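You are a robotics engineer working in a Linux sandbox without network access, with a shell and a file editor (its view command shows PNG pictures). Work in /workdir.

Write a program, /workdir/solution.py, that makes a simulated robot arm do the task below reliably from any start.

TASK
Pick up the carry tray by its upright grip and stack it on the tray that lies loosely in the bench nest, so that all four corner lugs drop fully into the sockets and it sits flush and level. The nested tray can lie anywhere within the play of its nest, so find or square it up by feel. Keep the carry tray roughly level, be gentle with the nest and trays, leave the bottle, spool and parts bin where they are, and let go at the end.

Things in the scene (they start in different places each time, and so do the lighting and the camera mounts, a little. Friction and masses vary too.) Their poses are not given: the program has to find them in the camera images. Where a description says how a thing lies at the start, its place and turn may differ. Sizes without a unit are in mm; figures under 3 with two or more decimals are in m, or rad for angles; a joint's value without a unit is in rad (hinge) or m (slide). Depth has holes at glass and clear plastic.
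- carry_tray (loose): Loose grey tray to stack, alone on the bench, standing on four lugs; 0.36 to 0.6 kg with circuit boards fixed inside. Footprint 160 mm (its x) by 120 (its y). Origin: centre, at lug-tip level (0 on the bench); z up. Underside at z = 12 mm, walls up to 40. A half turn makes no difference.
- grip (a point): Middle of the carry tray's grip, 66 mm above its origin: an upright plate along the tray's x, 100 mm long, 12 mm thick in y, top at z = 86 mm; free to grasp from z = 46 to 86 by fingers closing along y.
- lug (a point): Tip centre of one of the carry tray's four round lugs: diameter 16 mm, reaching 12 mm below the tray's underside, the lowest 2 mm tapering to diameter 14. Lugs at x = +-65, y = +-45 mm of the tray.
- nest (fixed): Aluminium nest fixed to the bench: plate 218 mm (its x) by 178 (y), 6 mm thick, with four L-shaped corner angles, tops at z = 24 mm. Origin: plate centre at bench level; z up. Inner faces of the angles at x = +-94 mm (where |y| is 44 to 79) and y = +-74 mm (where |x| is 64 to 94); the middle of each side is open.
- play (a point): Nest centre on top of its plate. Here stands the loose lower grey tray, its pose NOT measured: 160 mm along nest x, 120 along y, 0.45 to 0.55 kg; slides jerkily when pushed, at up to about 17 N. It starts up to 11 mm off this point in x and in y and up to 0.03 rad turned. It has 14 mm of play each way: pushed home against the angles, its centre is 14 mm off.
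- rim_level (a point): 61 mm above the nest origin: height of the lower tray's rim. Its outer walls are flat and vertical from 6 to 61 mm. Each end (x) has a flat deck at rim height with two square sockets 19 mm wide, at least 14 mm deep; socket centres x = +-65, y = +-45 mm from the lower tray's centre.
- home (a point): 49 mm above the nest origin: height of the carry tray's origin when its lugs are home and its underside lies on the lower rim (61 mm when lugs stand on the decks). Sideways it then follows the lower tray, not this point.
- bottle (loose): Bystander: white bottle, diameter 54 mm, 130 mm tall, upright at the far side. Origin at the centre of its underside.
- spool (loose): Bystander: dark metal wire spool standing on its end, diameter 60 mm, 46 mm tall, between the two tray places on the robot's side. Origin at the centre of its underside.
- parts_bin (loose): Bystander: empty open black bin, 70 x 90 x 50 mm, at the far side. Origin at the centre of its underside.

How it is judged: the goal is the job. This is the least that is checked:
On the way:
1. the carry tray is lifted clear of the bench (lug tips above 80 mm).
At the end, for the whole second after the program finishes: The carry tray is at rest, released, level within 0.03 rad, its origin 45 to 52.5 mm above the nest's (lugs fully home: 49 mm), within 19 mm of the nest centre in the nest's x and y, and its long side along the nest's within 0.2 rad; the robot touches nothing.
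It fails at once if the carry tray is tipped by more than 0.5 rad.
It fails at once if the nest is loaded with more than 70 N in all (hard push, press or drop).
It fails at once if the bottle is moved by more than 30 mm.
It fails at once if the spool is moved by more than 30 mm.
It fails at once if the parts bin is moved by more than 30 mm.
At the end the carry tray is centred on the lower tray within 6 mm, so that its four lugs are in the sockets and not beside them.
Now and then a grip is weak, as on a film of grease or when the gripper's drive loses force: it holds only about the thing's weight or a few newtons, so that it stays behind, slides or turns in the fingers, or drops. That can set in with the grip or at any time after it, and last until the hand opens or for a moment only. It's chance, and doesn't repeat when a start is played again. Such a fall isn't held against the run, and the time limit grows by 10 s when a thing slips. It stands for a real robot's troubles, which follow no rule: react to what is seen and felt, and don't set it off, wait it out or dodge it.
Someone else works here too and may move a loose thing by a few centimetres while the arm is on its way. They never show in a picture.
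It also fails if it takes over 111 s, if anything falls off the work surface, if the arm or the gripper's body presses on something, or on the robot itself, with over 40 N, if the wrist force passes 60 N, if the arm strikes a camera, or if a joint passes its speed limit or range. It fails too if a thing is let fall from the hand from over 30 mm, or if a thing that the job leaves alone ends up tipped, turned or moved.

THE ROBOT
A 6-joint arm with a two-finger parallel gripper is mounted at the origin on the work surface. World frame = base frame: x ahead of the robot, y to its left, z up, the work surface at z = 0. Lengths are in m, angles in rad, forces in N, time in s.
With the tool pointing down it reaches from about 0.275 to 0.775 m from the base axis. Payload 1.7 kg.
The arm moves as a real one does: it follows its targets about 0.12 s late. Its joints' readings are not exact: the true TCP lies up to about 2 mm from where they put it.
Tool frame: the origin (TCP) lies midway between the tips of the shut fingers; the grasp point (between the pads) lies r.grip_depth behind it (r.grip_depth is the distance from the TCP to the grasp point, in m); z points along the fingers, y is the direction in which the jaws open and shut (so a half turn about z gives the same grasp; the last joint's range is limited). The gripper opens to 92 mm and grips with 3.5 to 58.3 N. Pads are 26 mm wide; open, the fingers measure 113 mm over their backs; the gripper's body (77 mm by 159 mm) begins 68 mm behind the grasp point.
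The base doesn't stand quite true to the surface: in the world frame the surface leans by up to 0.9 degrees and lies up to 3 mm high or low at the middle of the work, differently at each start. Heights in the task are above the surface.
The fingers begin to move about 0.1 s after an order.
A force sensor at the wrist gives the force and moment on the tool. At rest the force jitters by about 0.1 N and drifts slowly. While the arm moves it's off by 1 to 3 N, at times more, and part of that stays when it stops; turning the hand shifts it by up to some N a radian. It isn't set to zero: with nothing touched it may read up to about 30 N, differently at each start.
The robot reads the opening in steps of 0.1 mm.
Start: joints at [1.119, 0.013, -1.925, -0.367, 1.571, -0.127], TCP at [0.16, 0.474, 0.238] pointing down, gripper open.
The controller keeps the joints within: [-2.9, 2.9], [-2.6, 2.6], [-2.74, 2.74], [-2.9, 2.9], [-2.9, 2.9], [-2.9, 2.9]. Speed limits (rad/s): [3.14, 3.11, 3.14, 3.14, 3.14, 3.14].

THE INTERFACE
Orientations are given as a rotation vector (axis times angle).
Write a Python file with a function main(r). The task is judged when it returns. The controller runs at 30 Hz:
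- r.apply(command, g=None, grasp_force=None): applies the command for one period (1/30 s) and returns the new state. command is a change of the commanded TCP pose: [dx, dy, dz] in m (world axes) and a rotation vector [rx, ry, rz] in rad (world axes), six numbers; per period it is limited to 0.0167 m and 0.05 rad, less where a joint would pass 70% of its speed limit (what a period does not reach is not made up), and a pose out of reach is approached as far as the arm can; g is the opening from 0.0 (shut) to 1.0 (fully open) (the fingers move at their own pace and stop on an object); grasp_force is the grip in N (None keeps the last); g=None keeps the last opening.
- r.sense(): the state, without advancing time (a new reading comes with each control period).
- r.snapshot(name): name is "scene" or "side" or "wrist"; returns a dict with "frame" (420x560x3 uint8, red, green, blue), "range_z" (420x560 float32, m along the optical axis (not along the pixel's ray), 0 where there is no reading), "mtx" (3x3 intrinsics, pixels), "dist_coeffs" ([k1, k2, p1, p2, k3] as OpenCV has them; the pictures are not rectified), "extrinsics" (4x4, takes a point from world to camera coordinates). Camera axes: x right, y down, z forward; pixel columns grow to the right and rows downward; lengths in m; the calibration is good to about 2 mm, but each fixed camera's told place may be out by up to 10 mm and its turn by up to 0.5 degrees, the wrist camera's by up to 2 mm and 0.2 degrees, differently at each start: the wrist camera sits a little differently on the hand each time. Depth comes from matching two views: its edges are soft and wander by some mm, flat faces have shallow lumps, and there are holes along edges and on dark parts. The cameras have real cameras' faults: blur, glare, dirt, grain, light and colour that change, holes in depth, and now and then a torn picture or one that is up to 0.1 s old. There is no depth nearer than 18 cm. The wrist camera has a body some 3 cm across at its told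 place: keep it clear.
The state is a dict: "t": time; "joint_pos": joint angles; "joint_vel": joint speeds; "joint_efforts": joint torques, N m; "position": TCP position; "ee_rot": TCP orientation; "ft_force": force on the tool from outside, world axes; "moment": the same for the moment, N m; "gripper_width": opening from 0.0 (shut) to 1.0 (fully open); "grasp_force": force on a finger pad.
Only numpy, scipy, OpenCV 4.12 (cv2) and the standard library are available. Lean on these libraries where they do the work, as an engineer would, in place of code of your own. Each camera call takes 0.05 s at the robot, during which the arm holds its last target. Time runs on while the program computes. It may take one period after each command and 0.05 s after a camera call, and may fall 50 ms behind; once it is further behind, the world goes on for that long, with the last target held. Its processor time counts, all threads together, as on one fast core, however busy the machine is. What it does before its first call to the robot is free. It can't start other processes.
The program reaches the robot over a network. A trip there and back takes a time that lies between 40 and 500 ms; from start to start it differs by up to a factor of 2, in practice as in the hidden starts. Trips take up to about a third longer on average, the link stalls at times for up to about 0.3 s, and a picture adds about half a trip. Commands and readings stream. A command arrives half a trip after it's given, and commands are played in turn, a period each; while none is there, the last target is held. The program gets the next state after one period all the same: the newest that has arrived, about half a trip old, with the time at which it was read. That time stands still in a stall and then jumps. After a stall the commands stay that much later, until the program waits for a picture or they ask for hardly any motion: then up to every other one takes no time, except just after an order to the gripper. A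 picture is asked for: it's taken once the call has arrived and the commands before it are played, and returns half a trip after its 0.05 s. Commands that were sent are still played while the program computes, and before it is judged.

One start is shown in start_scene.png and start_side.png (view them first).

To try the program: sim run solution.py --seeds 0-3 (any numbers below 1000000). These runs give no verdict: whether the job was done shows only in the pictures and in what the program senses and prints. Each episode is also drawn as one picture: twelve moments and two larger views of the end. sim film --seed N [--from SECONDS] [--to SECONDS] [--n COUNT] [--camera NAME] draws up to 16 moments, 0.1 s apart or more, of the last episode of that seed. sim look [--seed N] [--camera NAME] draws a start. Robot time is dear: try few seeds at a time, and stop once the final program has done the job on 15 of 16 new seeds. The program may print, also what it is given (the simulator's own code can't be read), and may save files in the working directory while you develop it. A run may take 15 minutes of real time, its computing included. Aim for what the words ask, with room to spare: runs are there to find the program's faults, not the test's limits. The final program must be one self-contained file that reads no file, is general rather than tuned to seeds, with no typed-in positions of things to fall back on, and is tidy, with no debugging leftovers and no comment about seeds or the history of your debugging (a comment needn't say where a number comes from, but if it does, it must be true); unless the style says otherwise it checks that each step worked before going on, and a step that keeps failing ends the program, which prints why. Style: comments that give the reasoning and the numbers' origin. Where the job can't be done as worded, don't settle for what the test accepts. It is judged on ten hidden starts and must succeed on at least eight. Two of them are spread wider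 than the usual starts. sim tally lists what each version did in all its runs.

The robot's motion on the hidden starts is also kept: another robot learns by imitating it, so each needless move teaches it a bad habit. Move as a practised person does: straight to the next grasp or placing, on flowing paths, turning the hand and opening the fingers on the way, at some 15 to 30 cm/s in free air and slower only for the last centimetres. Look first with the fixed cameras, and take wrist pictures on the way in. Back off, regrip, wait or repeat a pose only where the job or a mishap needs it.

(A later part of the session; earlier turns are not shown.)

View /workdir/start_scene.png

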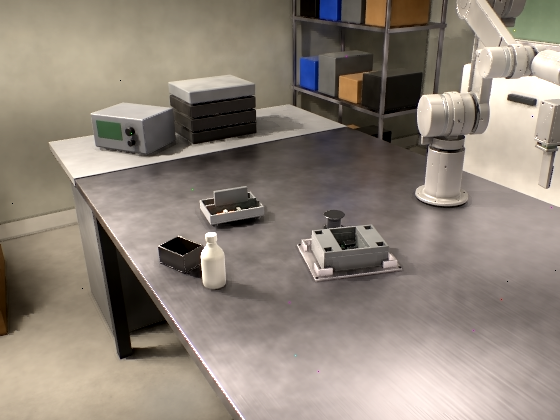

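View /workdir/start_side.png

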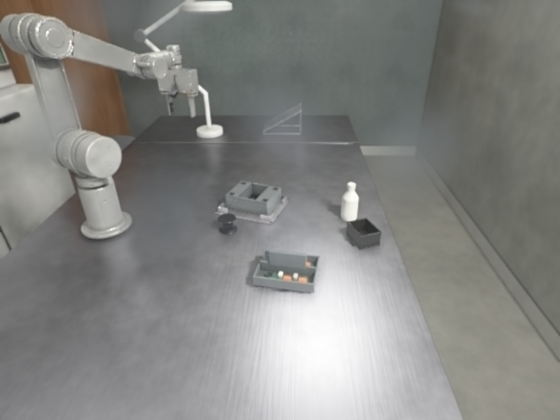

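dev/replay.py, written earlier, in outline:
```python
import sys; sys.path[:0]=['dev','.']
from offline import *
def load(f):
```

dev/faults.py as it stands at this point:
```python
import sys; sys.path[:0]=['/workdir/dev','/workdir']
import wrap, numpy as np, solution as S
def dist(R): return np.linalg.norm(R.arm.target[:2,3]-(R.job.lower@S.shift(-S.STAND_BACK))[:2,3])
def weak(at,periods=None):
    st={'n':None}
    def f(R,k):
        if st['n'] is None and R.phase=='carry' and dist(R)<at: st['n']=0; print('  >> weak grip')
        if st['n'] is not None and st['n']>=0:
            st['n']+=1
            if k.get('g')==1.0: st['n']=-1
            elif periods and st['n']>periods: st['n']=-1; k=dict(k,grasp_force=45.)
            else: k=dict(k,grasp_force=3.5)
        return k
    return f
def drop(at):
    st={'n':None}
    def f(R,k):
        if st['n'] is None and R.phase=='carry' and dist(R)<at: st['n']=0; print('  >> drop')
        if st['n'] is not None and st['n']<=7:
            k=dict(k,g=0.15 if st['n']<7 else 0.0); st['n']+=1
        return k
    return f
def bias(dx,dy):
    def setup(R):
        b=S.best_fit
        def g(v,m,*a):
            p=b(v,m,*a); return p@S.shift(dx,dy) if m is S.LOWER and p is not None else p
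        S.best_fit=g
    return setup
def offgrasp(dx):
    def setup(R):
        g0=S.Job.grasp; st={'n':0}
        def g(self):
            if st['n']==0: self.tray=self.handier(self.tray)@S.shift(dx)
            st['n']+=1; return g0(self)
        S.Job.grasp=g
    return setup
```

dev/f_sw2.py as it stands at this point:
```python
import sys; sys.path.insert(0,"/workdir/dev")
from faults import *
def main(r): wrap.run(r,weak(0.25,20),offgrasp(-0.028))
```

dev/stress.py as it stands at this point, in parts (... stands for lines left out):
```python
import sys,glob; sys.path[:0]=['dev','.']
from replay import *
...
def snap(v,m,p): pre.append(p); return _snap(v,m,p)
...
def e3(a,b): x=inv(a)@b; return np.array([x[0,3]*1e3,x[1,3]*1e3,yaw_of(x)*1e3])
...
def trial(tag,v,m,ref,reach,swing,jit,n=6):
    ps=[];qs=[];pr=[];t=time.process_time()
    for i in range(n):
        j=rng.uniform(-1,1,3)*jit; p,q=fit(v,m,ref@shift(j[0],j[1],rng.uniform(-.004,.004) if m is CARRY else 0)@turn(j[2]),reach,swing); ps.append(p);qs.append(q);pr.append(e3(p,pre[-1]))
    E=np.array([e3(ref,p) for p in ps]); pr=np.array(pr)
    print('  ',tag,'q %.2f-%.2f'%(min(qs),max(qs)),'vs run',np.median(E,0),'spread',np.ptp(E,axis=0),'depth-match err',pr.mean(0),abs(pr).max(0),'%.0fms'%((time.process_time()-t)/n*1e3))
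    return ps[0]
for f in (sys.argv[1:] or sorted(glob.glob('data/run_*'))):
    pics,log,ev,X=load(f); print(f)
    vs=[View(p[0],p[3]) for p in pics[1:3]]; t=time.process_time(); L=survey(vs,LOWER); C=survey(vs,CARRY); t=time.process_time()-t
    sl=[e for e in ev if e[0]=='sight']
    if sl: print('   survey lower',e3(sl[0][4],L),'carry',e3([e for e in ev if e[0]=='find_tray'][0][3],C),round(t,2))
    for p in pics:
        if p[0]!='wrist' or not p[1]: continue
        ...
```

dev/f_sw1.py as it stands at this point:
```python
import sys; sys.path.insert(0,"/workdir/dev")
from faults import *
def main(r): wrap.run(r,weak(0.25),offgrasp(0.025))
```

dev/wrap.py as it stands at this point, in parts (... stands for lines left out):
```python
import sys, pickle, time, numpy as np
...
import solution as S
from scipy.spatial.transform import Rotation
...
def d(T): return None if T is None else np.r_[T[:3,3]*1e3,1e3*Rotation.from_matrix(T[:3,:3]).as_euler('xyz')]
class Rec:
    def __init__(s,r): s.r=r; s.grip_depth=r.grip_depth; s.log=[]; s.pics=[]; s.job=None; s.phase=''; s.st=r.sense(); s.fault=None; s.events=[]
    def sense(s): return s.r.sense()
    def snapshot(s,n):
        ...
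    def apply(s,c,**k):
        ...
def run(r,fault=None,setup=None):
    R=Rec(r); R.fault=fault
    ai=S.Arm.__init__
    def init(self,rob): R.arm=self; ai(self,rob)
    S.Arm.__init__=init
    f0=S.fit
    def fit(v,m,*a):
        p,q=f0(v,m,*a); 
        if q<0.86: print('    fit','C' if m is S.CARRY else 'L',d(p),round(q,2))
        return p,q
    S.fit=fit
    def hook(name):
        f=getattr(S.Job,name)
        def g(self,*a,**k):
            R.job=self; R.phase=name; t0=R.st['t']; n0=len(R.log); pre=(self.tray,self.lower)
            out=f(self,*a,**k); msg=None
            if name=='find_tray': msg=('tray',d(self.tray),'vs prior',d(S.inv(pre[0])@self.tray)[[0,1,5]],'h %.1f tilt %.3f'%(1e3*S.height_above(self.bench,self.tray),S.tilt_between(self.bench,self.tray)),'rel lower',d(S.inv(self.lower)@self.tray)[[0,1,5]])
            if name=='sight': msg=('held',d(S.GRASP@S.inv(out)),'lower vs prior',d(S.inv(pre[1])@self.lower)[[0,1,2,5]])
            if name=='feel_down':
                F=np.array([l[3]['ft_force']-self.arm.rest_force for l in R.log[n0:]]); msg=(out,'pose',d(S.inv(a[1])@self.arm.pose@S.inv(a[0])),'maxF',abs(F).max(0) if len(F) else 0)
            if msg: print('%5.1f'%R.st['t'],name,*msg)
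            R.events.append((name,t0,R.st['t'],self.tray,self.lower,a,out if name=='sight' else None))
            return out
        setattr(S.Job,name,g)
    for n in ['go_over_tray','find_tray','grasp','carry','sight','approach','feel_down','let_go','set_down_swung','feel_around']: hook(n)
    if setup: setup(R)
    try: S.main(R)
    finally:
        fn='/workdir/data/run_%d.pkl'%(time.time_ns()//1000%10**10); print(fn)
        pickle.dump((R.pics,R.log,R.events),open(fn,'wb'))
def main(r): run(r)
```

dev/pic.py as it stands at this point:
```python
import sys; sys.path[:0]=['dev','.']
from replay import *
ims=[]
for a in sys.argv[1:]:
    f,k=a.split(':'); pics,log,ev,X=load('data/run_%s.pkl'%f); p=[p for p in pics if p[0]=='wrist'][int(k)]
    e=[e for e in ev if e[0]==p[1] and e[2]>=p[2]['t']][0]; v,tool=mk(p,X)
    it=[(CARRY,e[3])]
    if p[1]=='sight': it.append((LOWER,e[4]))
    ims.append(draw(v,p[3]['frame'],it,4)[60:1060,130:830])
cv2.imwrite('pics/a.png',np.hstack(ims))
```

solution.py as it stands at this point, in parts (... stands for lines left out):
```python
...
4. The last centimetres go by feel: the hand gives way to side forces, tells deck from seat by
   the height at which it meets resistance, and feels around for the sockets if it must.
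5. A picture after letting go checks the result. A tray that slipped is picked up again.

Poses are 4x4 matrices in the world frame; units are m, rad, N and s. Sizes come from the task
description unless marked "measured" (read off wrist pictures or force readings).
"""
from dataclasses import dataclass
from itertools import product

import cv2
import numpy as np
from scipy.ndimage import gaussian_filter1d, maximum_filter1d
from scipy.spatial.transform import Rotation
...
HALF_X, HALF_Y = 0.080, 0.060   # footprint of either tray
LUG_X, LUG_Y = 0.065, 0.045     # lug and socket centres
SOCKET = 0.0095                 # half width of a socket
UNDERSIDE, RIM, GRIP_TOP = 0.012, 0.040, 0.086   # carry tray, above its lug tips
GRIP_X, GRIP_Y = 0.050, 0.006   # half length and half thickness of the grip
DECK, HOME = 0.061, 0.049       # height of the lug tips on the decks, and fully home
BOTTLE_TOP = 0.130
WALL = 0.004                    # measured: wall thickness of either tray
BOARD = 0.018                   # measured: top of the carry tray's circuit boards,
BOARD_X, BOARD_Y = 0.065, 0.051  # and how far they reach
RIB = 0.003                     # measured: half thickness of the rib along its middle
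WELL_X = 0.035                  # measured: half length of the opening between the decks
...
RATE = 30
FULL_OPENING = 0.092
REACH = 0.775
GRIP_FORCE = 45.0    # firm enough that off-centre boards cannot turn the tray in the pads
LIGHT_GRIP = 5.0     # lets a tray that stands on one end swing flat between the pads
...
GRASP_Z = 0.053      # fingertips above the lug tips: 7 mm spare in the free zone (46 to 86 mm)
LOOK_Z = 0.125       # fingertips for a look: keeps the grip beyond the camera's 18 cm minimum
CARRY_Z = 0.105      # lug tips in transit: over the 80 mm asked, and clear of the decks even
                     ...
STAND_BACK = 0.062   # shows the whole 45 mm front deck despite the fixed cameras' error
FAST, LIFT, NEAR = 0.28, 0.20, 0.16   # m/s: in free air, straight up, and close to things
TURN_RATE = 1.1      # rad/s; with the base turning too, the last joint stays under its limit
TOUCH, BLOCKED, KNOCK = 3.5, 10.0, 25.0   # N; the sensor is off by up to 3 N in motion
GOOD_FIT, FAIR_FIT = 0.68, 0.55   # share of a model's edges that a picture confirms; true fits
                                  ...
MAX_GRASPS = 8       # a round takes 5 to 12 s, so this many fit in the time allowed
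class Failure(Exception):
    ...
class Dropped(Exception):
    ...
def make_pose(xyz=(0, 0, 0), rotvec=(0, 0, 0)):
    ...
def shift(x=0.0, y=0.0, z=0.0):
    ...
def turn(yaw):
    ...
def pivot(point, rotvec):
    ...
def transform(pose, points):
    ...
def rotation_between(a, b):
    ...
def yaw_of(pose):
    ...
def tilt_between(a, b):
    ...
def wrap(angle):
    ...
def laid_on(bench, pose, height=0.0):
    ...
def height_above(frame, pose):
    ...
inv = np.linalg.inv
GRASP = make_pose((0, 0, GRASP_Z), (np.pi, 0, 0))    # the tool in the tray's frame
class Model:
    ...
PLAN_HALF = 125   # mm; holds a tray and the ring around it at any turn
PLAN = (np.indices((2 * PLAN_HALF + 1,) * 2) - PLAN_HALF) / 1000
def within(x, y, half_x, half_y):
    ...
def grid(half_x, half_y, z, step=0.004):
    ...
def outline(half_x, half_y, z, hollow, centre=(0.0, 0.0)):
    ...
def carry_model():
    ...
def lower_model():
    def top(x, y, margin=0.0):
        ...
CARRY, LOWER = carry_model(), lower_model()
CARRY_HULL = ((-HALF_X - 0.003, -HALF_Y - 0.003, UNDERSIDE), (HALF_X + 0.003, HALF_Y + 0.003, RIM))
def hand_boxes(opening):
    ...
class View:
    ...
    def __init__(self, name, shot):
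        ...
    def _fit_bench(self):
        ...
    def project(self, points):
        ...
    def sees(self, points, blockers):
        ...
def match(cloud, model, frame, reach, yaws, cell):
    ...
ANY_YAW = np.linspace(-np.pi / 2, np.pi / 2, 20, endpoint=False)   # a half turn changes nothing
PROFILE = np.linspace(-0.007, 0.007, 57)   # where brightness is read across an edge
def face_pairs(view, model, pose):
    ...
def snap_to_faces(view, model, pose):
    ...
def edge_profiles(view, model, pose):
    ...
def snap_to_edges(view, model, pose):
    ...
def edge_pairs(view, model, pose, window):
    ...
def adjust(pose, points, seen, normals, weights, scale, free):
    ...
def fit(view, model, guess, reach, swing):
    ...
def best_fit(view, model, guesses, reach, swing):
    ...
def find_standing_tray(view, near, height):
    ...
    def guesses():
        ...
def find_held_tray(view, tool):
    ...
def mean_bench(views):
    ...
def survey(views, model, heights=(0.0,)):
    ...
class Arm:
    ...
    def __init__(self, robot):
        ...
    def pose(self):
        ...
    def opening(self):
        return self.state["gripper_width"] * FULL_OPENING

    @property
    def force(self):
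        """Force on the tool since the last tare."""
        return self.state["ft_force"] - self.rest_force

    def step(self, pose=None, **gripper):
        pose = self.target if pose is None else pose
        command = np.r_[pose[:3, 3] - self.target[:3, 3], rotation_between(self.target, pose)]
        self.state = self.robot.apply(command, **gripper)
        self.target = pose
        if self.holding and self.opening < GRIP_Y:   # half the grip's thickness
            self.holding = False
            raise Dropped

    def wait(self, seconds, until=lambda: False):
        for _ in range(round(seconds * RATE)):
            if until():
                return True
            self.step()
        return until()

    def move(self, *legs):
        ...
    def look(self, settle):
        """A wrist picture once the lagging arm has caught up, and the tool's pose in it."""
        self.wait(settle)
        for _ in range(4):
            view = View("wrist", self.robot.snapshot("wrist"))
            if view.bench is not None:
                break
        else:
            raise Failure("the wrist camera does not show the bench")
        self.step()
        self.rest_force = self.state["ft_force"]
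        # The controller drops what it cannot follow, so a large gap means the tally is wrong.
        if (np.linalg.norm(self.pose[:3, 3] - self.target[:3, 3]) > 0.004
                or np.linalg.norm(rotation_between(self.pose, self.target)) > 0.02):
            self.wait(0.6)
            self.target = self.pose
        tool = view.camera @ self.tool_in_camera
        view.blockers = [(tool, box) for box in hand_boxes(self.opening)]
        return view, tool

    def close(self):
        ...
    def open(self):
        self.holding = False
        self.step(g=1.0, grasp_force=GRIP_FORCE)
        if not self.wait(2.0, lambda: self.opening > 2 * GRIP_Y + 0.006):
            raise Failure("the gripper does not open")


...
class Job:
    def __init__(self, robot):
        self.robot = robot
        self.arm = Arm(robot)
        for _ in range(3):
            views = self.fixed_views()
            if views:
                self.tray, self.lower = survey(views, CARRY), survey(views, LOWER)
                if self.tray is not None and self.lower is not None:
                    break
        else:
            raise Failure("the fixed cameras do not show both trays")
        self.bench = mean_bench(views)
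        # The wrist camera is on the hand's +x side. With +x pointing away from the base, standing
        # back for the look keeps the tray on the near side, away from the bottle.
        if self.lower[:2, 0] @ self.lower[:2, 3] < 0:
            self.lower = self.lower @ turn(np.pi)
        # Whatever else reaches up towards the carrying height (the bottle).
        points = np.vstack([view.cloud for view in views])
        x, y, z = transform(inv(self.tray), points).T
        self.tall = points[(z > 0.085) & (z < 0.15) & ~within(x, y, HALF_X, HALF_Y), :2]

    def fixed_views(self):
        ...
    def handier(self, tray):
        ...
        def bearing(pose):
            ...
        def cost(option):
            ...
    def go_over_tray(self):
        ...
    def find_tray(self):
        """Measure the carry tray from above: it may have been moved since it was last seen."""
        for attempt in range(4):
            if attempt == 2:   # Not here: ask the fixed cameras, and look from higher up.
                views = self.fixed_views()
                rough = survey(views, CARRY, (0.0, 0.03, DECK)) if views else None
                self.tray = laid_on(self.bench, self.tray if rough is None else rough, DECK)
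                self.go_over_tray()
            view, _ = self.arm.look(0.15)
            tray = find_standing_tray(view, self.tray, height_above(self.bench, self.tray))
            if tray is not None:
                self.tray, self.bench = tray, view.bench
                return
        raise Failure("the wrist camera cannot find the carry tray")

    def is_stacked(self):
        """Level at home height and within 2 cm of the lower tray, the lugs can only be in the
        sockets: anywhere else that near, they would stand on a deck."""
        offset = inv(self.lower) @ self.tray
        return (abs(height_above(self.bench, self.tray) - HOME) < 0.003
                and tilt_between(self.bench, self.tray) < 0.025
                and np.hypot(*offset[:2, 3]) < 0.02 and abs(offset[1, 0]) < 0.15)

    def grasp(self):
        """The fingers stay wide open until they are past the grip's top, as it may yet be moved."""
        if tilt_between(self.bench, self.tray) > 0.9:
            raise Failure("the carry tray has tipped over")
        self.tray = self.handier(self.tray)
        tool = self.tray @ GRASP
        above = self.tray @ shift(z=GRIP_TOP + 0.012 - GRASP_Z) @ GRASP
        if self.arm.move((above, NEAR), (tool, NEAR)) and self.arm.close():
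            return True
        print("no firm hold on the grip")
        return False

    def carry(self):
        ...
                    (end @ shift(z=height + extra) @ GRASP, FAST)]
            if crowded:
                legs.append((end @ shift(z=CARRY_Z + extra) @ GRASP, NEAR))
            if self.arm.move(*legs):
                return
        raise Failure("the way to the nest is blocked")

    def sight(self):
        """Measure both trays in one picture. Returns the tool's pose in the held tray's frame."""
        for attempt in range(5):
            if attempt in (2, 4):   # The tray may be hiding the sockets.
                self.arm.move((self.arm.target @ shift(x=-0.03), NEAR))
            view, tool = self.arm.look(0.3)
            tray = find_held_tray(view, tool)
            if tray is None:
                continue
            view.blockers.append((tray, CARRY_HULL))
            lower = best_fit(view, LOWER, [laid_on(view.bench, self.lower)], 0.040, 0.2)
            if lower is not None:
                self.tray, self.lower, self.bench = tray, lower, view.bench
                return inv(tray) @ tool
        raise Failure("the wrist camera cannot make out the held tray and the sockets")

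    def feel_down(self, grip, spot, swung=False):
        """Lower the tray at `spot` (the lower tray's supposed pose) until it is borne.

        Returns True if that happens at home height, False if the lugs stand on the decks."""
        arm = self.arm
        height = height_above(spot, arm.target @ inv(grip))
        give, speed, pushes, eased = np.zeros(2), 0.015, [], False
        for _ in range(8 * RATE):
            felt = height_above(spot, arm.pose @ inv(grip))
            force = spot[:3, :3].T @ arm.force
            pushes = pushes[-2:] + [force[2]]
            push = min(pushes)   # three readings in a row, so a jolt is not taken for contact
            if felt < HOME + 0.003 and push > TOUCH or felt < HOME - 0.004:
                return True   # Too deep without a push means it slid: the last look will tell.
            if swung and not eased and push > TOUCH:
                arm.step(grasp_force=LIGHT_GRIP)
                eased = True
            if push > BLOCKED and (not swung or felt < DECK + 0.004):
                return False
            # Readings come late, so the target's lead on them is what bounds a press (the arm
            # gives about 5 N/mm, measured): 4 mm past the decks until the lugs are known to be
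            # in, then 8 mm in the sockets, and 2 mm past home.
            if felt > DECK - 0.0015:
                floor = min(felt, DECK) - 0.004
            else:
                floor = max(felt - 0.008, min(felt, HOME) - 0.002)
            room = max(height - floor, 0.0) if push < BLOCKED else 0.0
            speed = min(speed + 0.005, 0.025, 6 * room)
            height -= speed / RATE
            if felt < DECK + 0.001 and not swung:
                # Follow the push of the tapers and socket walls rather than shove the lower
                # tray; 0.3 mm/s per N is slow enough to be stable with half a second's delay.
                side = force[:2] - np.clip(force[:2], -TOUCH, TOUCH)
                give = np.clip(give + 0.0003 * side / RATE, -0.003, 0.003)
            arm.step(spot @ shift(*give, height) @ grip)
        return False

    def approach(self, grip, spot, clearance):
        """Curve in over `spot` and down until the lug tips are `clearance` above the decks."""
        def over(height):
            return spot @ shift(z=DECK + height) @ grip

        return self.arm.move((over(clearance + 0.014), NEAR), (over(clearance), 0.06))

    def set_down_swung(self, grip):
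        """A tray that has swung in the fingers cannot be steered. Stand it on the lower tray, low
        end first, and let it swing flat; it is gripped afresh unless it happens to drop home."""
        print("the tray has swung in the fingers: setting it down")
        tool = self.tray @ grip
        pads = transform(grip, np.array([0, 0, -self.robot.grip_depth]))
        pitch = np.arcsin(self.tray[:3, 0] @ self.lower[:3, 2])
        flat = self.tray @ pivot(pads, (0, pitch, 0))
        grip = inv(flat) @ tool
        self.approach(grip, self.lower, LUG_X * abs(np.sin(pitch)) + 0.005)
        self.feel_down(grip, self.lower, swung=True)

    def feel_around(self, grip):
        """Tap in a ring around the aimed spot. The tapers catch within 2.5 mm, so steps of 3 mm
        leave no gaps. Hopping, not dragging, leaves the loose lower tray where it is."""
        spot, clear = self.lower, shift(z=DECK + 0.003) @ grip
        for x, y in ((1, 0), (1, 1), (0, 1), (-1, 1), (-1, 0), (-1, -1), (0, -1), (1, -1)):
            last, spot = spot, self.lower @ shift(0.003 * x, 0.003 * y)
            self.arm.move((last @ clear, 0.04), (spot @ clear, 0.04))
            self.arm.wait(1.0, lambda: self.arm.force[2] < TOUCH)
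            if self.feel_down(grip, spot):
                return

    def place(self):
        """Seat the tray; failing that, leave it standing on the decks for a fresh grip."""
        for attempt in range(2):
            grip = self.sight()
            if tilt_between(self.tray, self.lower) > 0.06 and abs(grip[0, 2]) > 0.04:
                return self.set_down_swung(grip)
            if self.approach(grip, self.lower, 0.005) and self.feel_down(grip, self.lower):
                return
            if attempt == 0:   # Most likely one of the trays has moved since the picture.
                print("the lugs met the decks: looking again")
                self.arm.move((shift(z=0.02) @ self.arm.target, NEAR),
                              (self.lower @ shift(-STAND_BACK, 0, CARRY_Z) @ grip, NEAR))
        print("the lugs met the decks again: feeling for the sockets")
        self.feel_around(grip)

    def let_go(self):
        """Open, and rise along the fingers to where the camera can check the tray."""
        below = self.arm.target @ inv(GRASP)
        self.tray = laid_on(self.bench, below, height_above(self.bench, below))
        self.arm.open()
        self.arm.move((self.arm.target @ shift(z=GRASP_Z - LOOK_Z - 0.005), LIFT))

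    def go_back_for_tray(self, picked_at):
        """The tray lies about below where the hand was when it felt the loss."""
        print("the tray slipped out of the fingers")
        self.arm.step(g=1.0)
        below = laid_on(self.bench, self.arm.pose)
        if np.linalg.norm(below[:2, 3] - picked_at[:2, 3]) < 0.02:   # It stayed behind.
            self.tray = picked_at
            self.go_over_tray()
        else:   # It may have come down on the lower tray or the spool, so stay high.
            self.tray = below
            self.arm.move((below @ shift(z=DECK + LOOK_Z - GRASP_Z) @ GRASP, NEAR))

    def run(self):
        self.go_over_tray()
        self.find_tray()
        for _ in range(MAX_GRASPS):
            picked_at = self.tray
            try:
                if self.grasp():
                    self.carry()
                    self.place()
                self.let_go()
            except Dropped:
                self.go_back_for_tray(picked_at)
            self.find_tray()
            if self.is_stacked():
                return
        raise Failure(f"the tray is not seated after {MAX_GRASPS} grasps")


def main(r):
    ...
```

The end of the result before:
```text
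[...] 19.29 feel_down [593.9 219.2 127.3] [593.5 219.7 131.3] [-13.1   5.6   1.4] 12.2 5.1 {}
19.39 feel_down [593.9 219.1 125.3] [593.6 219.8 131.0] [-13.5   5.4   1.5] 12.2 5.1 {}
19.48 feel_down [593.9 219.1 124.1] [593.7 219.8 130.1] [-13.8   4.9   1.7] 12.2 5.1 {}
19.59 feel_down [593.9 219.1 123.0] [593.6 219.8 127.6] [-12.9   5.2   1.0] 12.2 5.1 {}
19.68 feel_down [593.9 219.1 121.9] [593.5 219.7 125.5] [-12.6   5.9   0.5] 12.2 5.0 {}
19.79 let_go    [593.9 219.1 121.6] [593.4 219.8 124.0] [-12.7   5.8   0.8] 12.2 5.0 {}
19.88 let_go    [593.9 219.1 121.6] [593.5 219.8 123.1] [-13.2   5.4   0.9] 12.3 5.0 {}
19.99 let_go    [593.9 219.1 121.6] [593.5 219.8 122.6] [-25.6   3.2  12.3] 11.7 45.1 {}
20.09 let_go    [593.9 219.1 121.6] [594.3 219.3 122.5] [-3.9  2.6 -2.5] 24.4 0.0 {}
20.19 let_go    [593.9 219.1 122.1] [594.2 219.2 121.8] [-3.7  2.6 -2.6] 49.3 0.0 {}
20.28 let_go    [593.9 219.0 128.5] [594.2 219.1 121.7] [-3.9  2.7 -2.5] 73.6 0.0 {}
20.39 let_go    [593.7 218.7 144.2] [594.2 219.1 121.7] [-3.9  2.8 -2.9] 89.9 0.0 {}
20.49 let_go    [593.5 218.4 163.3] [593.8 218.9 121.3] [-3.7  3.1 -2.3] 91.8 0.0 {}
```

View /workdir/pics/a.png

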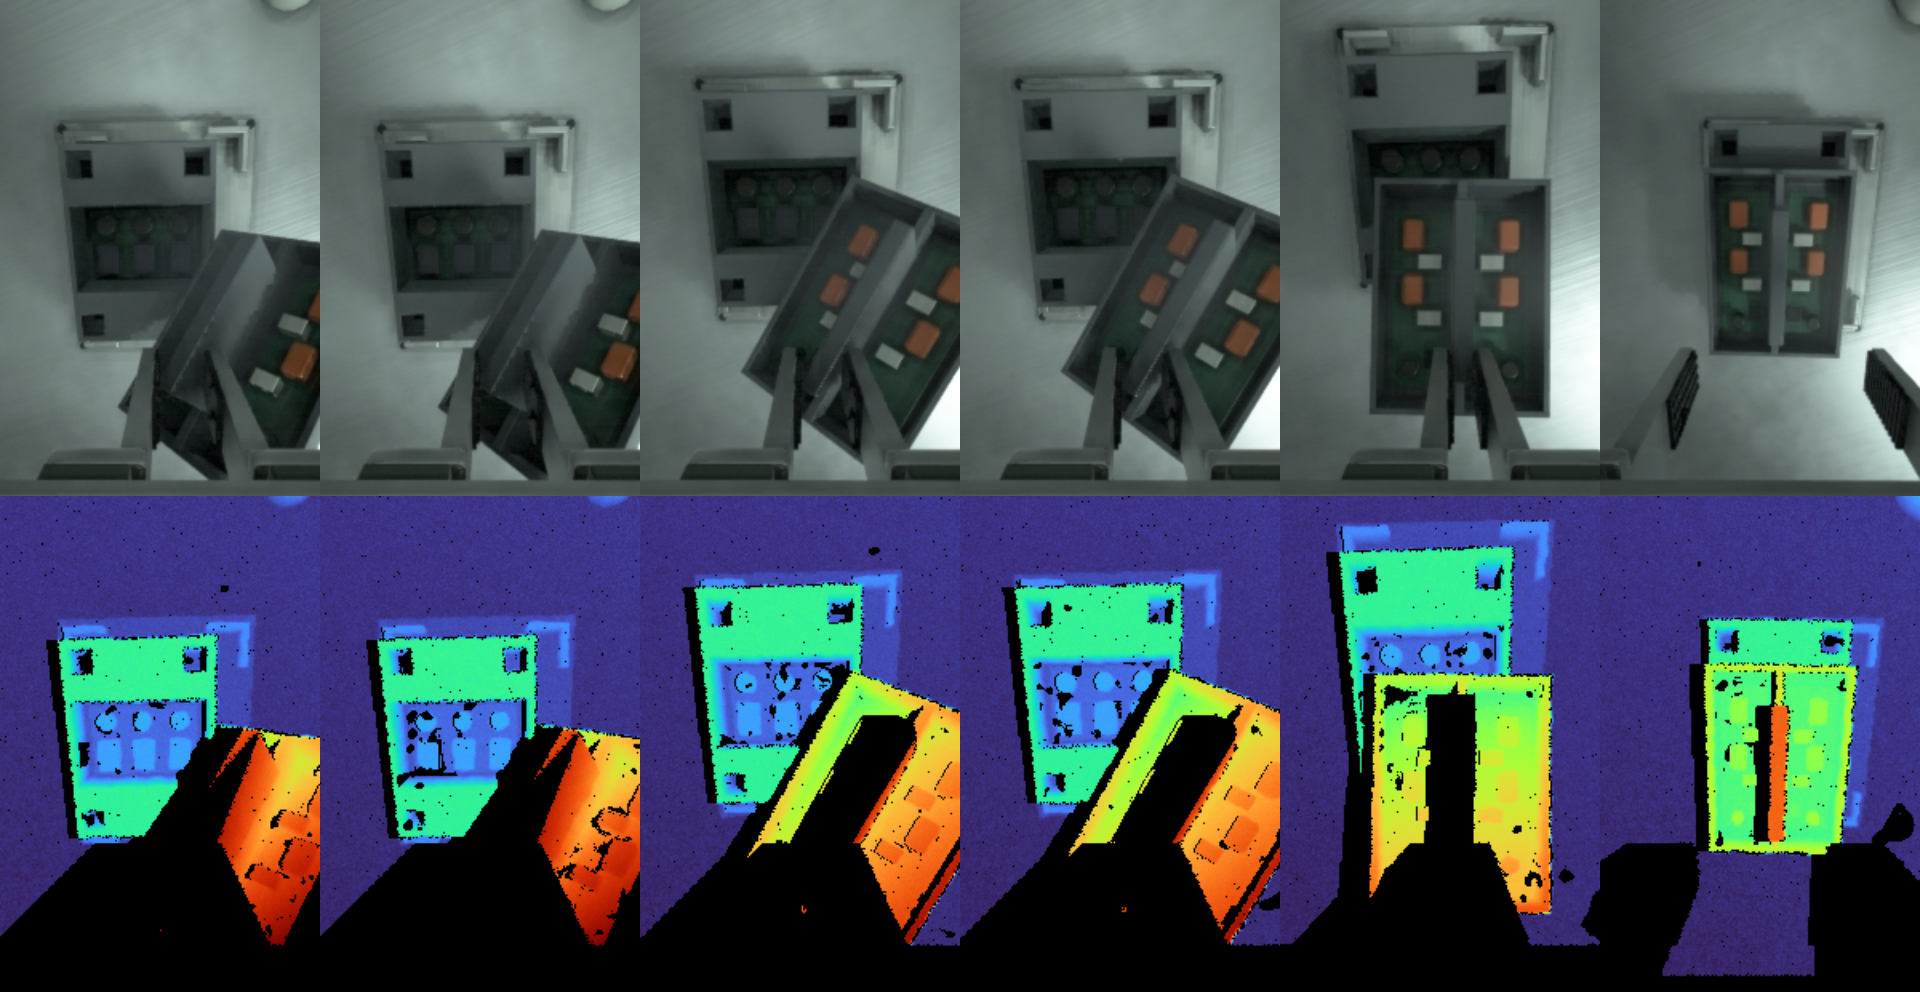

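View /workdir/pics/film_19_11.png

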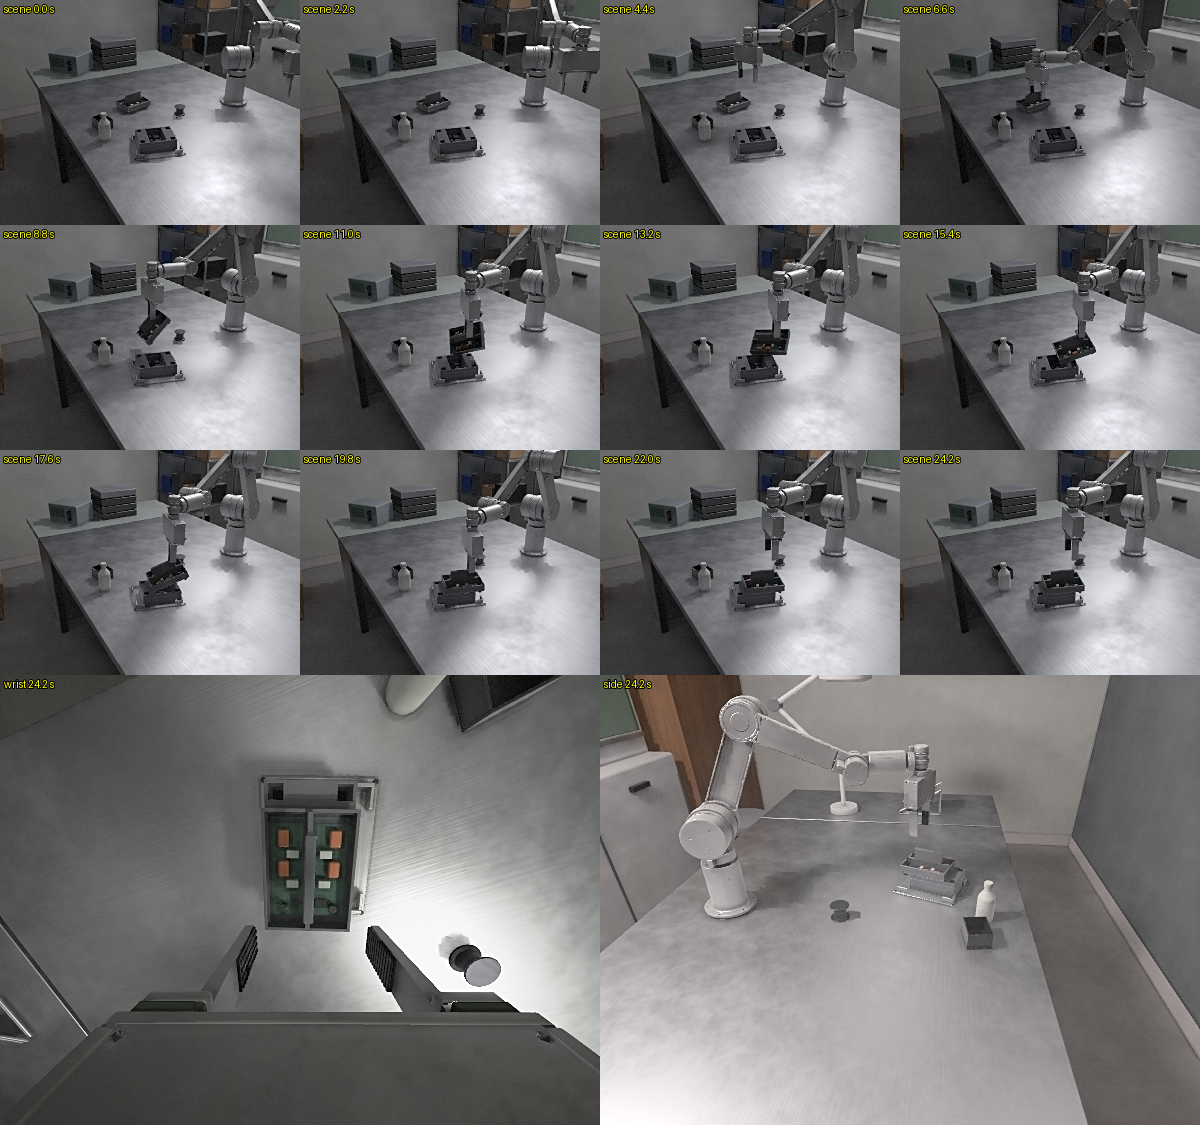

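```bash
cd /workdir; python3 - <<'E'
s=open('solution.py').read()
def rep(a,b):
    global s
    assert s.count(a)==1,a
    s=s.replace(a,b)
def between(a,b,new):
    global s
    i=s.index(a); j=s.index(b,i); s=s[:i]+new+s[j:]
rep("self.step(g=1.0, grasp_force=GRIP_FORCE)","self.step(g=1.0)")
rep('''                self.tray, self.bench = tray, view.bench
                return
''','''                self.tray, self.bench = tray, view.bench
                return view
''')
between("    def is_stacked(","    def grasp(",'''    def is_stacked(self, view):
        """Level at home height over the lower tray, the lugs are either in the sockets or, shifted
        38 mm or more lengthwise, in the well and past the end; then a deck would stick out."""
        offset = inv(self.lower) @ self.tray
        x, y, z = transform(inv(self.tray), view.cloud).T
        beyond_ends = within(x, y, HALF_X + 0.04, HALF_Y) & (np.abs(x) > HALF_X + 0.008)
        deck_pixels = np.sum(beyond_ends & (np.abs(z - UNDERSIDE) < 0.003))
        return (abs(height_above(self.bench, self.tray) - HOME) < 0.003
                and tilt_between(self.bench, self.tray) < 0.025
                and np.hypot(*offset[:2, 3]) < 0.02 and abs(offset[1, 0]) < 0.15
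                and deck_pixels < 100)   # about 1.3 cm^2

''')
between("    def sight(","    def feel_around(",'''    def sight(self):
        """Measure both trays in one picture. Returns the tool's pose in the held tray's frame,
        or None if the tray hangs so askew that it cannot be made out."""
        misses = 0
        for attempt in range(6):
            view, tool = self.arm.look(0.3)
            tray = find_held_tray(view, tool)
            if tray is None:
                misses += 1
                if misses == 2:   # One bad picture proves nothing.
                    return None
                continue
            view.blockers.append((tray, CARRY_HULL))
            lower = best_fit(view, LOWER, [laid_on(view.bench, self.lower)], 0.040, 0.2)
            if lower is not None:
                self.tray, self.lower, self.bench = tray, lower, view.bench
                return inv(tray) @ tool
            if attempt % 2:   # The tray may be hiding the sockets.
                self.arm.move((shift(*(-0.025 * self.lower[:3, 0])) @ self.arm.target, NEAR))
        raise Failure("the wrist camera cannot make out the sockets")

    def stand_back(self, grip):
        """Rise clear of the decks and hold the tray level where the camera sees the sockets."""
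        self.arm.move((shift(z=0.015) @ self.arm.target, NEAR),
                      (self.lower @ shift(-STAND_BACK, 0, CARRY_Z) @ grip, NEAR))

    def approach(self, grip):
        """Curve in and down until the lug tips are 5 mm above the sockets."""
        return self.arm.move((self.lower @ shift(z=DECK + 0.019) @ grip, NEAR),
                             (self.lower @ shift(z=DECK + 0.005) @ grip, 0.06))

    def feel_down(self, grip, spot):
        """Lower the tray at `spot` (the lower tray's supposed pose) until it is borne.

        Returns True if that happens at home height, False if the lugs are stopped above it."""
        arm = self.arm
        height = height_above(spot, arm.target @ inv(grip))
        give, speed, pushes = np.zeros(2), 0.015, deque(maxlen=3)
        for _ in range(8 * RATE):
            felt = height_above(spot, arm.pose @ inv(grip))
            force = spot[:3, :3].T @ arm.force
            pushes.append(force[2])
            push = min(pushes)   # three readings in a row, so a jolt is not taken for contact
            if felt < HOME + 0.003 and push > TOUCH or felt < HOME - 0.004:
                return True   # Too deep without a push means it slid: the last look will tell.
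            if push > BLOCKED:
                return False
            # Readings come late, so the target's lead on them is what bounds a press (the arm
            # gives about 5 N/mm, measured): 4 mm past the decks until the lugs are known to be
            # in, then 8 mm in the sockets, and 2 mm past home.
            if felt > DECK - 0.0015:
                floor = min(felt, DECK) - 0.004
            else:
                floor = max(felt - 0.008, min(felt, HOME) - 0.002)
            speed = min(speed + 0.005, 0.025, 6 * max(height - floor, 0.0))
            height -= speed / RATE
            if felt < DECK + 0.001:
                # Follow the push of the tapers and socket walls rather than shove the lower
                # tray; 0.3 mm/s per N is slow enough to be stable with half a second's delay.
                side = force[:2] - np.clip(force[:2], -TOUCH, TOUCH)
                give = np.clip(give + 0.0003 * side / RATE, -0.003, 0.003)
            arm.step(spot @ shift(*give, height) @ grip)
        return False

''')
between("    def place(","    def let_go(",'''    def put_back(self):
        """A tray that swings in the fingers cannot be steered. Stand it where it came from, which
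        is flat and free, low end first; a light grip then lets it swing level."""
        print("the tray hangs askew in the fingers: putting it down for a fresh grip")
        arm, spot = self.arm, self.handier(self.first_place)
        height = 0.07   # the most it can hang down: 33 mm slid, and 0.5 rad swung at the lugs
        if not arm.move((shift(z=0.025) @ arm.target, NEAR),
                        (spot @ shift(z=CARRY_Z + 0.025) @ GRASP, LIFT),
                        (spot @ shift(z=height) @ GRASP, NEAR)):
            raise Failure("the way back to the bench is blocked")
        arm.wait(0.5)
        arm.tare()
        for _ in range(12 * RATE):
            felt = height_above(spot, arm.pose @ inv(GRASP))
            sliding = arm.force[2] > BLOCKED and arm.state["grasp_force"] < 2 * LIGHT_GRIP
            if sliding or felt < 0.001:
                return
            # A 6 mm lead on the readings bounds the press to some 30 N until the grip eases.
            height = np.clip(felt - 0.006, height - 0.025 / RATE, height)
            arm.step(spot @ shift(z=height) @ GRASP,
                     grasp_force=LIGHT_GRIP if arm.force[2] > TOUCH else None)

    def place(self):
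        """Seat the tray; failing that, leave it standing for a fresh grip."""
        swings = misses = 0
        while True:
            grip = self.sight()
            if grip is None or tilt_between(self.tray, self.lower) > 0.05:
                swings += 1
                if grip is None or swings == 2:
                    return self.put_back()
                print("the tray has swung in the fingers: tilting the hand to level it")
            elif self.approach(grip) and self.feel_down(grip, self.lower):
                return None
            else:
                misses += 1
                if misses == 2:
                    print("the lugs met the decks again: feeling for the sockets")
                    return self.feel_around(grip)
                # Most likely one of the trays has moved since the picture.
                print("the lugs met the decks: looking again")
            self.stand_back(grip)

''')
rep('''        self.go_over_tray()
        self.find_tray()
        for''','''        self.go_over_tray()
        self.find_tray()
        self.first_place = laid_on(self.bench, self.tray)
        for''')
rep('''            self.find_tray()
            if self.is_stacked():''','''            if self.is_stacked(self.find_tray()):''')
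rep("from dataclasses","from collections import deque\nfrom dataclasses")
rep('''        self.step()
        self.rest_force = self.state["ft_force"]
''','''        self.step()
        self.tare()
''')
rep('''    def step(self, pose=None''','''    def tare(self):
        self.rest_force = self.state["ft_force"]

    def step(self, pose=None''')
rep("        self.bench = mean_bench(views)\n","        self.bench = mean_bench(views)\n        self.first_place = self.tray\n")
open('solution.py','w').write(s)
E
sed -i "s/'set_down_swung'/'put_back','stand_back'/" dev/wrap.py
python3 - <<'E'
import sys,glob; sys.path[:0]=['dev','.']
from replay import *
for f in sorted(glob.glob('data/run_*')):
    pics,log,ev,X=load(f); v,tool=mk(pics[-1],X); T=ev[-1][3]
    x,y,z=transform(inv(T),v.cloud).T; b=within(x,y,.12,.06)&(abs(x)>.088); print(f,np.sum(b&(abs(z-.012)<.003)),'seen behind',np.sum(b&(x<0)))
E
cat >> dev/faults.py <<'E'
def blip(at,n):
    st={'n':None}
    def f(R,k):
        if st['n'] is None and R.phase=='carry' and dist(R)<at: st['n']=0; print('  >> blip')
        if st['n'] is not None and st['n']<=n:
            k=dict(k,grasp_force=3.5 if st['n']<n else 45.); st['n']+=1
        return k
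    return f
E
mk(){ printf 'import sys; sys.path.insert(0,"/workdir/dev")\nfrom faults import *\ndef main(r): wrap.run(r,%s)\n' "$2" > dev/$1.py; }
mk f_sw1 'weak(0.25),offgrasp(0.014)'; mk f_sw2 'blip(0.25,8),offgrasp(-0.022)'
sim run dev/f_sw1.py --seeds 12 & sim run dev/f_sw2.py --seeds 11; wait
```

```text
data/run_2130058159.pkl 1 seen behind 5
data/run_2130782531.pkl 0 seen behind 18
data/run_2137748213.pkl 0 seen behind 14
data/run_2321081420.pkl 5 seen behind 12
data/run_2321545034.pkl 0 seen behind 2
data/run_2321963383.pkl 0 seen behind 11
data/run_2324545767.pkl 1 seen behind 7
data/run_2541736265.pkl 1 seen behind 16
data/run_2552059310.pkl 0 seen behind 15
data/run_2583620284.pkl 2 seen behind 13
data/run_2664499542.pkl 5 seen behind 21
data/run_2671446653.pkl 1546 seen behind 16
seed 12: stopped at 12.07 s: the program stopped with an error, or used up its computing time (12.07 s, 1.28 s of it while the program computed)
  peaks (forces smoothed over 0.04 s; joint_speed as a share of its limit): {'wrist_N': 7.15, 'joint_speed': 0.53}
  printed:
    Traceback (most recent call last):
    ValueError: not enough values to unpack (expected 2, got 0)
    
    During handling of the above exception, another exception occurred:
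    
    Traceback (most recent call last):
      File "/workdir/dev/f_sw1.py", line 3, in main
        def main(r): wrap.run(r,weak(0.25),offgrasp(0.014))
                     ~~~~~~~~^^^^^^^^^^^^^^^^^^^^^^^^^^^^^^
      File "/workdir/dev/wrap.py", line 41, in run
        try: S.main(R)
             ~~~~~~^^^
      File "/workdir/solution.py", line 892, in main
        Job(r).run()
        ~~~~~~~~~~^^
      File "/workdir/solution.py", line 881, in run
        self.place()
        ~~~~~~~~~~^^
      File "/workdir/solution.py", line 836, in place
        grip = self.sight()
      File "/workdir/dev/wrap.py", line 32, in g
        if name=='sight': msg=('held',d(S.GRASP@S.inv(out)),'lower vs prior',d(S.inv(pre[1])@self.lower)[[0,1,2,5]])
                                                ~~~~~^^^^^
    numpy.linalg.LinAlgError: 0-dimensional array given. Array must be at least two-dimensional
      3.8 find_tray tray [ 600.05  303.07    1.31   -9.64    1.92 1065.2 ] vs prior [-3.2  -4.68 20.94] h 0.1 tilt 0.000 rel lower [  -7.53  487.94 1327.55]
      >> weak grip
        fit C [ 419.48 -152.46   91.09   -2.94 -409.81 -257.62] 0.45
        fit C [ 419.48 -152.45   91.09   -2.85 -409.93 -257.7 ] 0.45
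        fit C [ 419.49 -152.46   91.09   -2.92 -409.95 -257.59] 0.45
        fit C [ 419.5  -152.46   91.1    -3.16 -409.83 -257.61] 0.45
        fit C [ 419.52 -152.43   91.09   -2.58 -410.06 -258.35] 0.45
        fit C [ 419.51 -152.41   91.09   -2.5  -410.04 -258.59] 0.45
        fit C [ 408.75 -140.56  104.96   21.2  -118.56 -397.13] 0.0
        fit C [ 419.34 -152.11  105.7    12.61 -170.96 -267.03] 0.0
        fit C [ 419.45 -152.44   91.11   -2.96 -409.38 -257.83] 0.45
        fit C [ 419.43 -152.44   91.09   -3.17 -409.14 -257.66] 0.45
        fit C [ 419.06 -153.24   91.53   -2.93 -407.35 -261.93] 0.55
        fit C [ 419.05 -153.24   91.52   -3.07 -407.32 -261.88] 0.55
        fit C [ 419.07 -153.24   91.53   -2.85 -407.39 -261.91] 0.55
        fit C [ 416.22 -156.24  106.11  -11.55 -163.96 -209.39] 0.0
        fit C [ 419.06 -153.24   91.53   -2.78 -407.39 -261.94] 0.55
        fit C [ 419.06 -153.24   91.53   -2.79 -407.33 -261.91] 0.55
        fit C [ 448.01 -150.86  114.04   91.19  175.62 -317.6 ] 0.0
        fit C [ 419.49 -153.56  106.48    6.32 -177.77 -266.96] 0.0
        fit C [ 419.07 -153.24   91.53   -2.76 -407.37 -261.9 ] 0.55
        fit C [ 419.06 -153.24   91.53   -2.77 -407.37 -261.89] 0.55
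        fit L [ 486.53 -174.05    3.09   -2.57  -10.94 -249.43] 0.8
      9.4 sight held [  -0.58   -0.53  -12.6     4.01 -391.75   -2.21] lower vs prior [ 6.57 -2.29  3.27 12.88]
    the tray has swung in the fingers: tilting the hand to level it
        fit C [ 422.38 -154.7   107.09   81.71 -145.85 -323.75] 0.0
        fit C [ 426.1  -147.64  106.68   91.08 -164.91 -360.3 ] 0.0
        fit C [ 452.95 -167.14  115.58  132.42  509.42 -225.06] 0.0
        fit C [ 439.46 -179.49  108.88  287.41  328.34 -250.53] 0.0
        fit C [ 427.32 -186.76  132.41   71.26  316.62 -264.79] 0.0
        fit C [ 429.1  -160.12   90.35   -4.58 -342.55 -250.54] 0.39
        fit C [ 417.16 -148.58  123.33  162.18  358.28 -264.79] 0.0
        fit C [ 424.62 -159.06  124.59  220.18  540.41 -372.82] 0.0
        fit C [ 429.1  -160.12   90.35   -4.59 -342.54 -250.51] 0.39
        fit C [ 429.11 -160.12   90.35   -4.57 -342.56 -250.56] 0.39
        fit C [ 428.2  -158.69   88.56   -5.64 -336.83 -247.38] 0.41
        fit C [ 432.69 -205.32  116.85  420.18  384.44 -229.95] 0.0
        fit C [ 462.18 -131.41  120.65 -245.55  319.38 -256.58] 0.0
        fit C [ 440.72 -142.96  118.77  -33.91  131.04 -239.64] 0.0
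        fit C [ 428.23 -158.69   88.55   -5.52 -337.06 -247.52] 0.41
        fit C [ 428.23 -158.7    88.56   -5.55 -337.08 -247.52] 0.41
        fit C [ 397.14 -140.89  135.74 -614.54 1056.44 -229.19] 0.0
        fit C [ 429.72 -111.44  150.4   120.09  588.39 -235.09] 0.0
        fit C [ 428.23 -158.69   88.55   -5.45 -337.21 -247.62] 0.41
        fit C [ 428.23 -158.7    88.56   -5.53 -337.09 -247.5 ] 0.41
    /workdir/data/run_2769878934.pkl
seed 12 drawn, picture: /workdir/pics/film_21_12.png
1 run
seed 11: ran (27.74 s, 1.31 s of it while the program computed)
  peaks (forces smoothed over 0.04 s; joint_speed as a share of its limit): {'wrist_N': 45.67, 'joint_speed': 0.64}
  printed:
        fit C [ 542.79 -231.2    -1.08  -10.04   -4.68  175.15] 0.84
      5.4 find_tray tray [ 542.79 -231.2    -1.08  -10.04   -4.68  175.15] vs prior [ -4.29   0.42 -23.59] h 0.0 tilt 0.002 rel lower [  41.63 -421.33  519.29]
      >> blip
    knocked against something: backing off
        fit C [ 575.61  202.08  128.69  -14.52  538.7  -351.44] 0.83
        fit L [ 661.37  194.95   -2.57   -4.89   -6.72 -327.02] 0.8
     12.3 sight held [-11.53  -2.19 -18.27 -10.84 545.6   -4.42] lower vs prior [ 9.47 19.84 -3.82 17.12]
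    the tray has swung in the fingers: tilting the hand to level it
        fit L [ 682.15  187.17   -3.38   -6.34   -6.42 -308.58] 0.12
        fit C [ 601.92  216.18  102.45   -4.51   -4.16 -327.01] 0.75
        fit L [ 680.02  185.24   -3.6    -6.64   -6.3  -270.83] 0.0
        fit C [ 546.61  234.81  101.94   -5.28  -20.81 -329.48] 0.31
        fit C [ 577.95  224.12  102.95   -4.4    -9.53 -328.23] 0.58
        fit C [ 577.95  224.12  102.95   -4.4    -9.53 -328.22] 0.58
        fit C [ 577.95  224.12  102.95   -4.4    -9.53 -328.22] 0.58
        fit C [ 600.8   217.83  106.1    -3.67 -286.71 -237.42] 0.0
        fit C [ 582.62  223.25  103.52   35.82 -232.72 -380.46] 0.0
        fit C [ 577.95  224.12  102.95   -4.4    -9.53 -328.22] 0.58
        fit C [ 577.95  224.12  102.96   -4.54   -9.03 -328.28] 0.53
        fit C [ 633.95  256.35  163.6    59.15 -919.79 -359.77] 0.0
        fit C [ 574.08  225.44  103.11   -3.    -10.45 -328.22] 0.0
     15.9 sight held [-12.21  -2.11 -17.94 -11.54 544.64  -5.73] lower vs prior [ 0.49  0.27 -0.77 -3.87]
     18.2 feel_down False pose [ 1.39  1.22 61.33  3.36 -6.29  0.12] maxF [ 3.4   1.16 11.67]
    the lugs met the decks: looking again
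        fit C [ 568.05  200.08   99.65  159.66 -100.2  -260.83] 0.0
        fit C [ 603.86  215.56  100.83   -3.49   -4.4  -331.22] 0.73
        fit L [ 687.3   184.84   -3.29   -6.4    -6.37 -298.11] 0.0
        fit C [ 603.32  216.24  101.66   -3.3    -5.76 -330.04] 0.73
        fit L [ 690.69  185.05   -3.31   -6.24   -6.59 -327.69] 0.0
        fit C [ 579.22  224.76  102.01   -3.04   -5.21 -330.27] 0.48
     21.8 sight held [-15.43  -2.01 -16.2   -8.71 542.56  -4.4 ] lower vs prior [-0.04 -0.42 -0.03  4.37]
     24.6 feel_down True pose [ 0.65  0.59 49.41  1.25 -3.2  -0.14] maxF [1.25 0.66 4.74]
     26.2 find_tray tray [ 661.73  195.43   45.82   -5.29   -9.49 -325.4 ] vs prior [-4.79 -1.47  1.22] h 48.8 tilt 0.003 rel lower [0.05 0.42 1.11]
    stacked: the carry tray sits level at home height
    /workdir/data/run_2780959213.pkl
seed 11 drawn, picture: /workdir/pics/film_22_11.png
1 run
```

```bash
cd /workdir; wc -l solution.py; sed -i "s/if name=='sight': msg/if name=='sight' and out is not None: msg/" dev/wrap.py; python3 - <<'E'
import sys,glob; sys.path[:0]=['dev','.']
from replay import *
ims=[]
for f,k,g in (('2769878934',2,(419.48,-152.46,91.09,-2.94,-409.81,-257.62)),('2769878934',4,(429.1,-160.12,90.35,-4.58,-342.55,-250.54)),('2780959213',3,(601.92,216.18,102.45,-4.51,-4.16,-327.01)),('2780959213',5,(577.95,224.12,102.95,-4.4,-9.53,-328.22))):
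    pics,log,ev,X=load('data/run_%s.pkl'%f); p=[p for p in pics if p[0]=='wrist'][k]; v,tool=mk(p,X); g=np.array(g)/1e3
    T=make_pose(g[:3],Rotation.from_euler('xyz',g[3:]).as_rotvec()); ims.append(draw(v,p[3]['frame'],[(CARRY,T)],3)[:,100:620])
cv2.imwrite('pics/a.png',np.hstack(ims))
for f in sorted(glob.glob('data/run_*'))[:11]:
    pics,log,ev,X=load(f); s=[p for p in pics if p[1]=='sight'][-1][2]; e=pics[-1][2]
    dF=s['ft_force']-e['ft_force']; dM=s['moment']-e['moment']; R=Rotation.from_rotvec(s['ee_rot']).as_matrix()
    print(f,'weight %.1f'%-dF[2],'com along x %.1f mm'%(1e3*(dM@R[:,1])/dF[2]))
E
```

View /workdir/pics/a.png

```text
895 solution.py
data/run_2130058159.pkl weight 5.9 com along x 0.3 mm
data/run_2130782531.pkl weight 5.5 com along x 0.7 mm
data/run_2137748213.pkl weight 4.2 com along x -2.3 mm
data/run_2321081420.pkl weight 5.4 com along x -2.9 mm
data/run_2321545034.pkl weight 4.5 com along x 4.8 mm
data/run_2321963383.pkl weight 4.4 com along x -1.8 mm
data/run_2324545767.pkl weight 4.9 com along x 2.0 mm
data/run_2541736265.pkl weight 4.2 com along x 0.5 mm
data/run_2552059310.pkl weight 5.6 com along x 0.2 mm
data/run_2583620284.pkl weight 4.0 com along x 0.5 mm
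data/run_2664499542.pkl weight 4.0 com along x 4.4 mm
```

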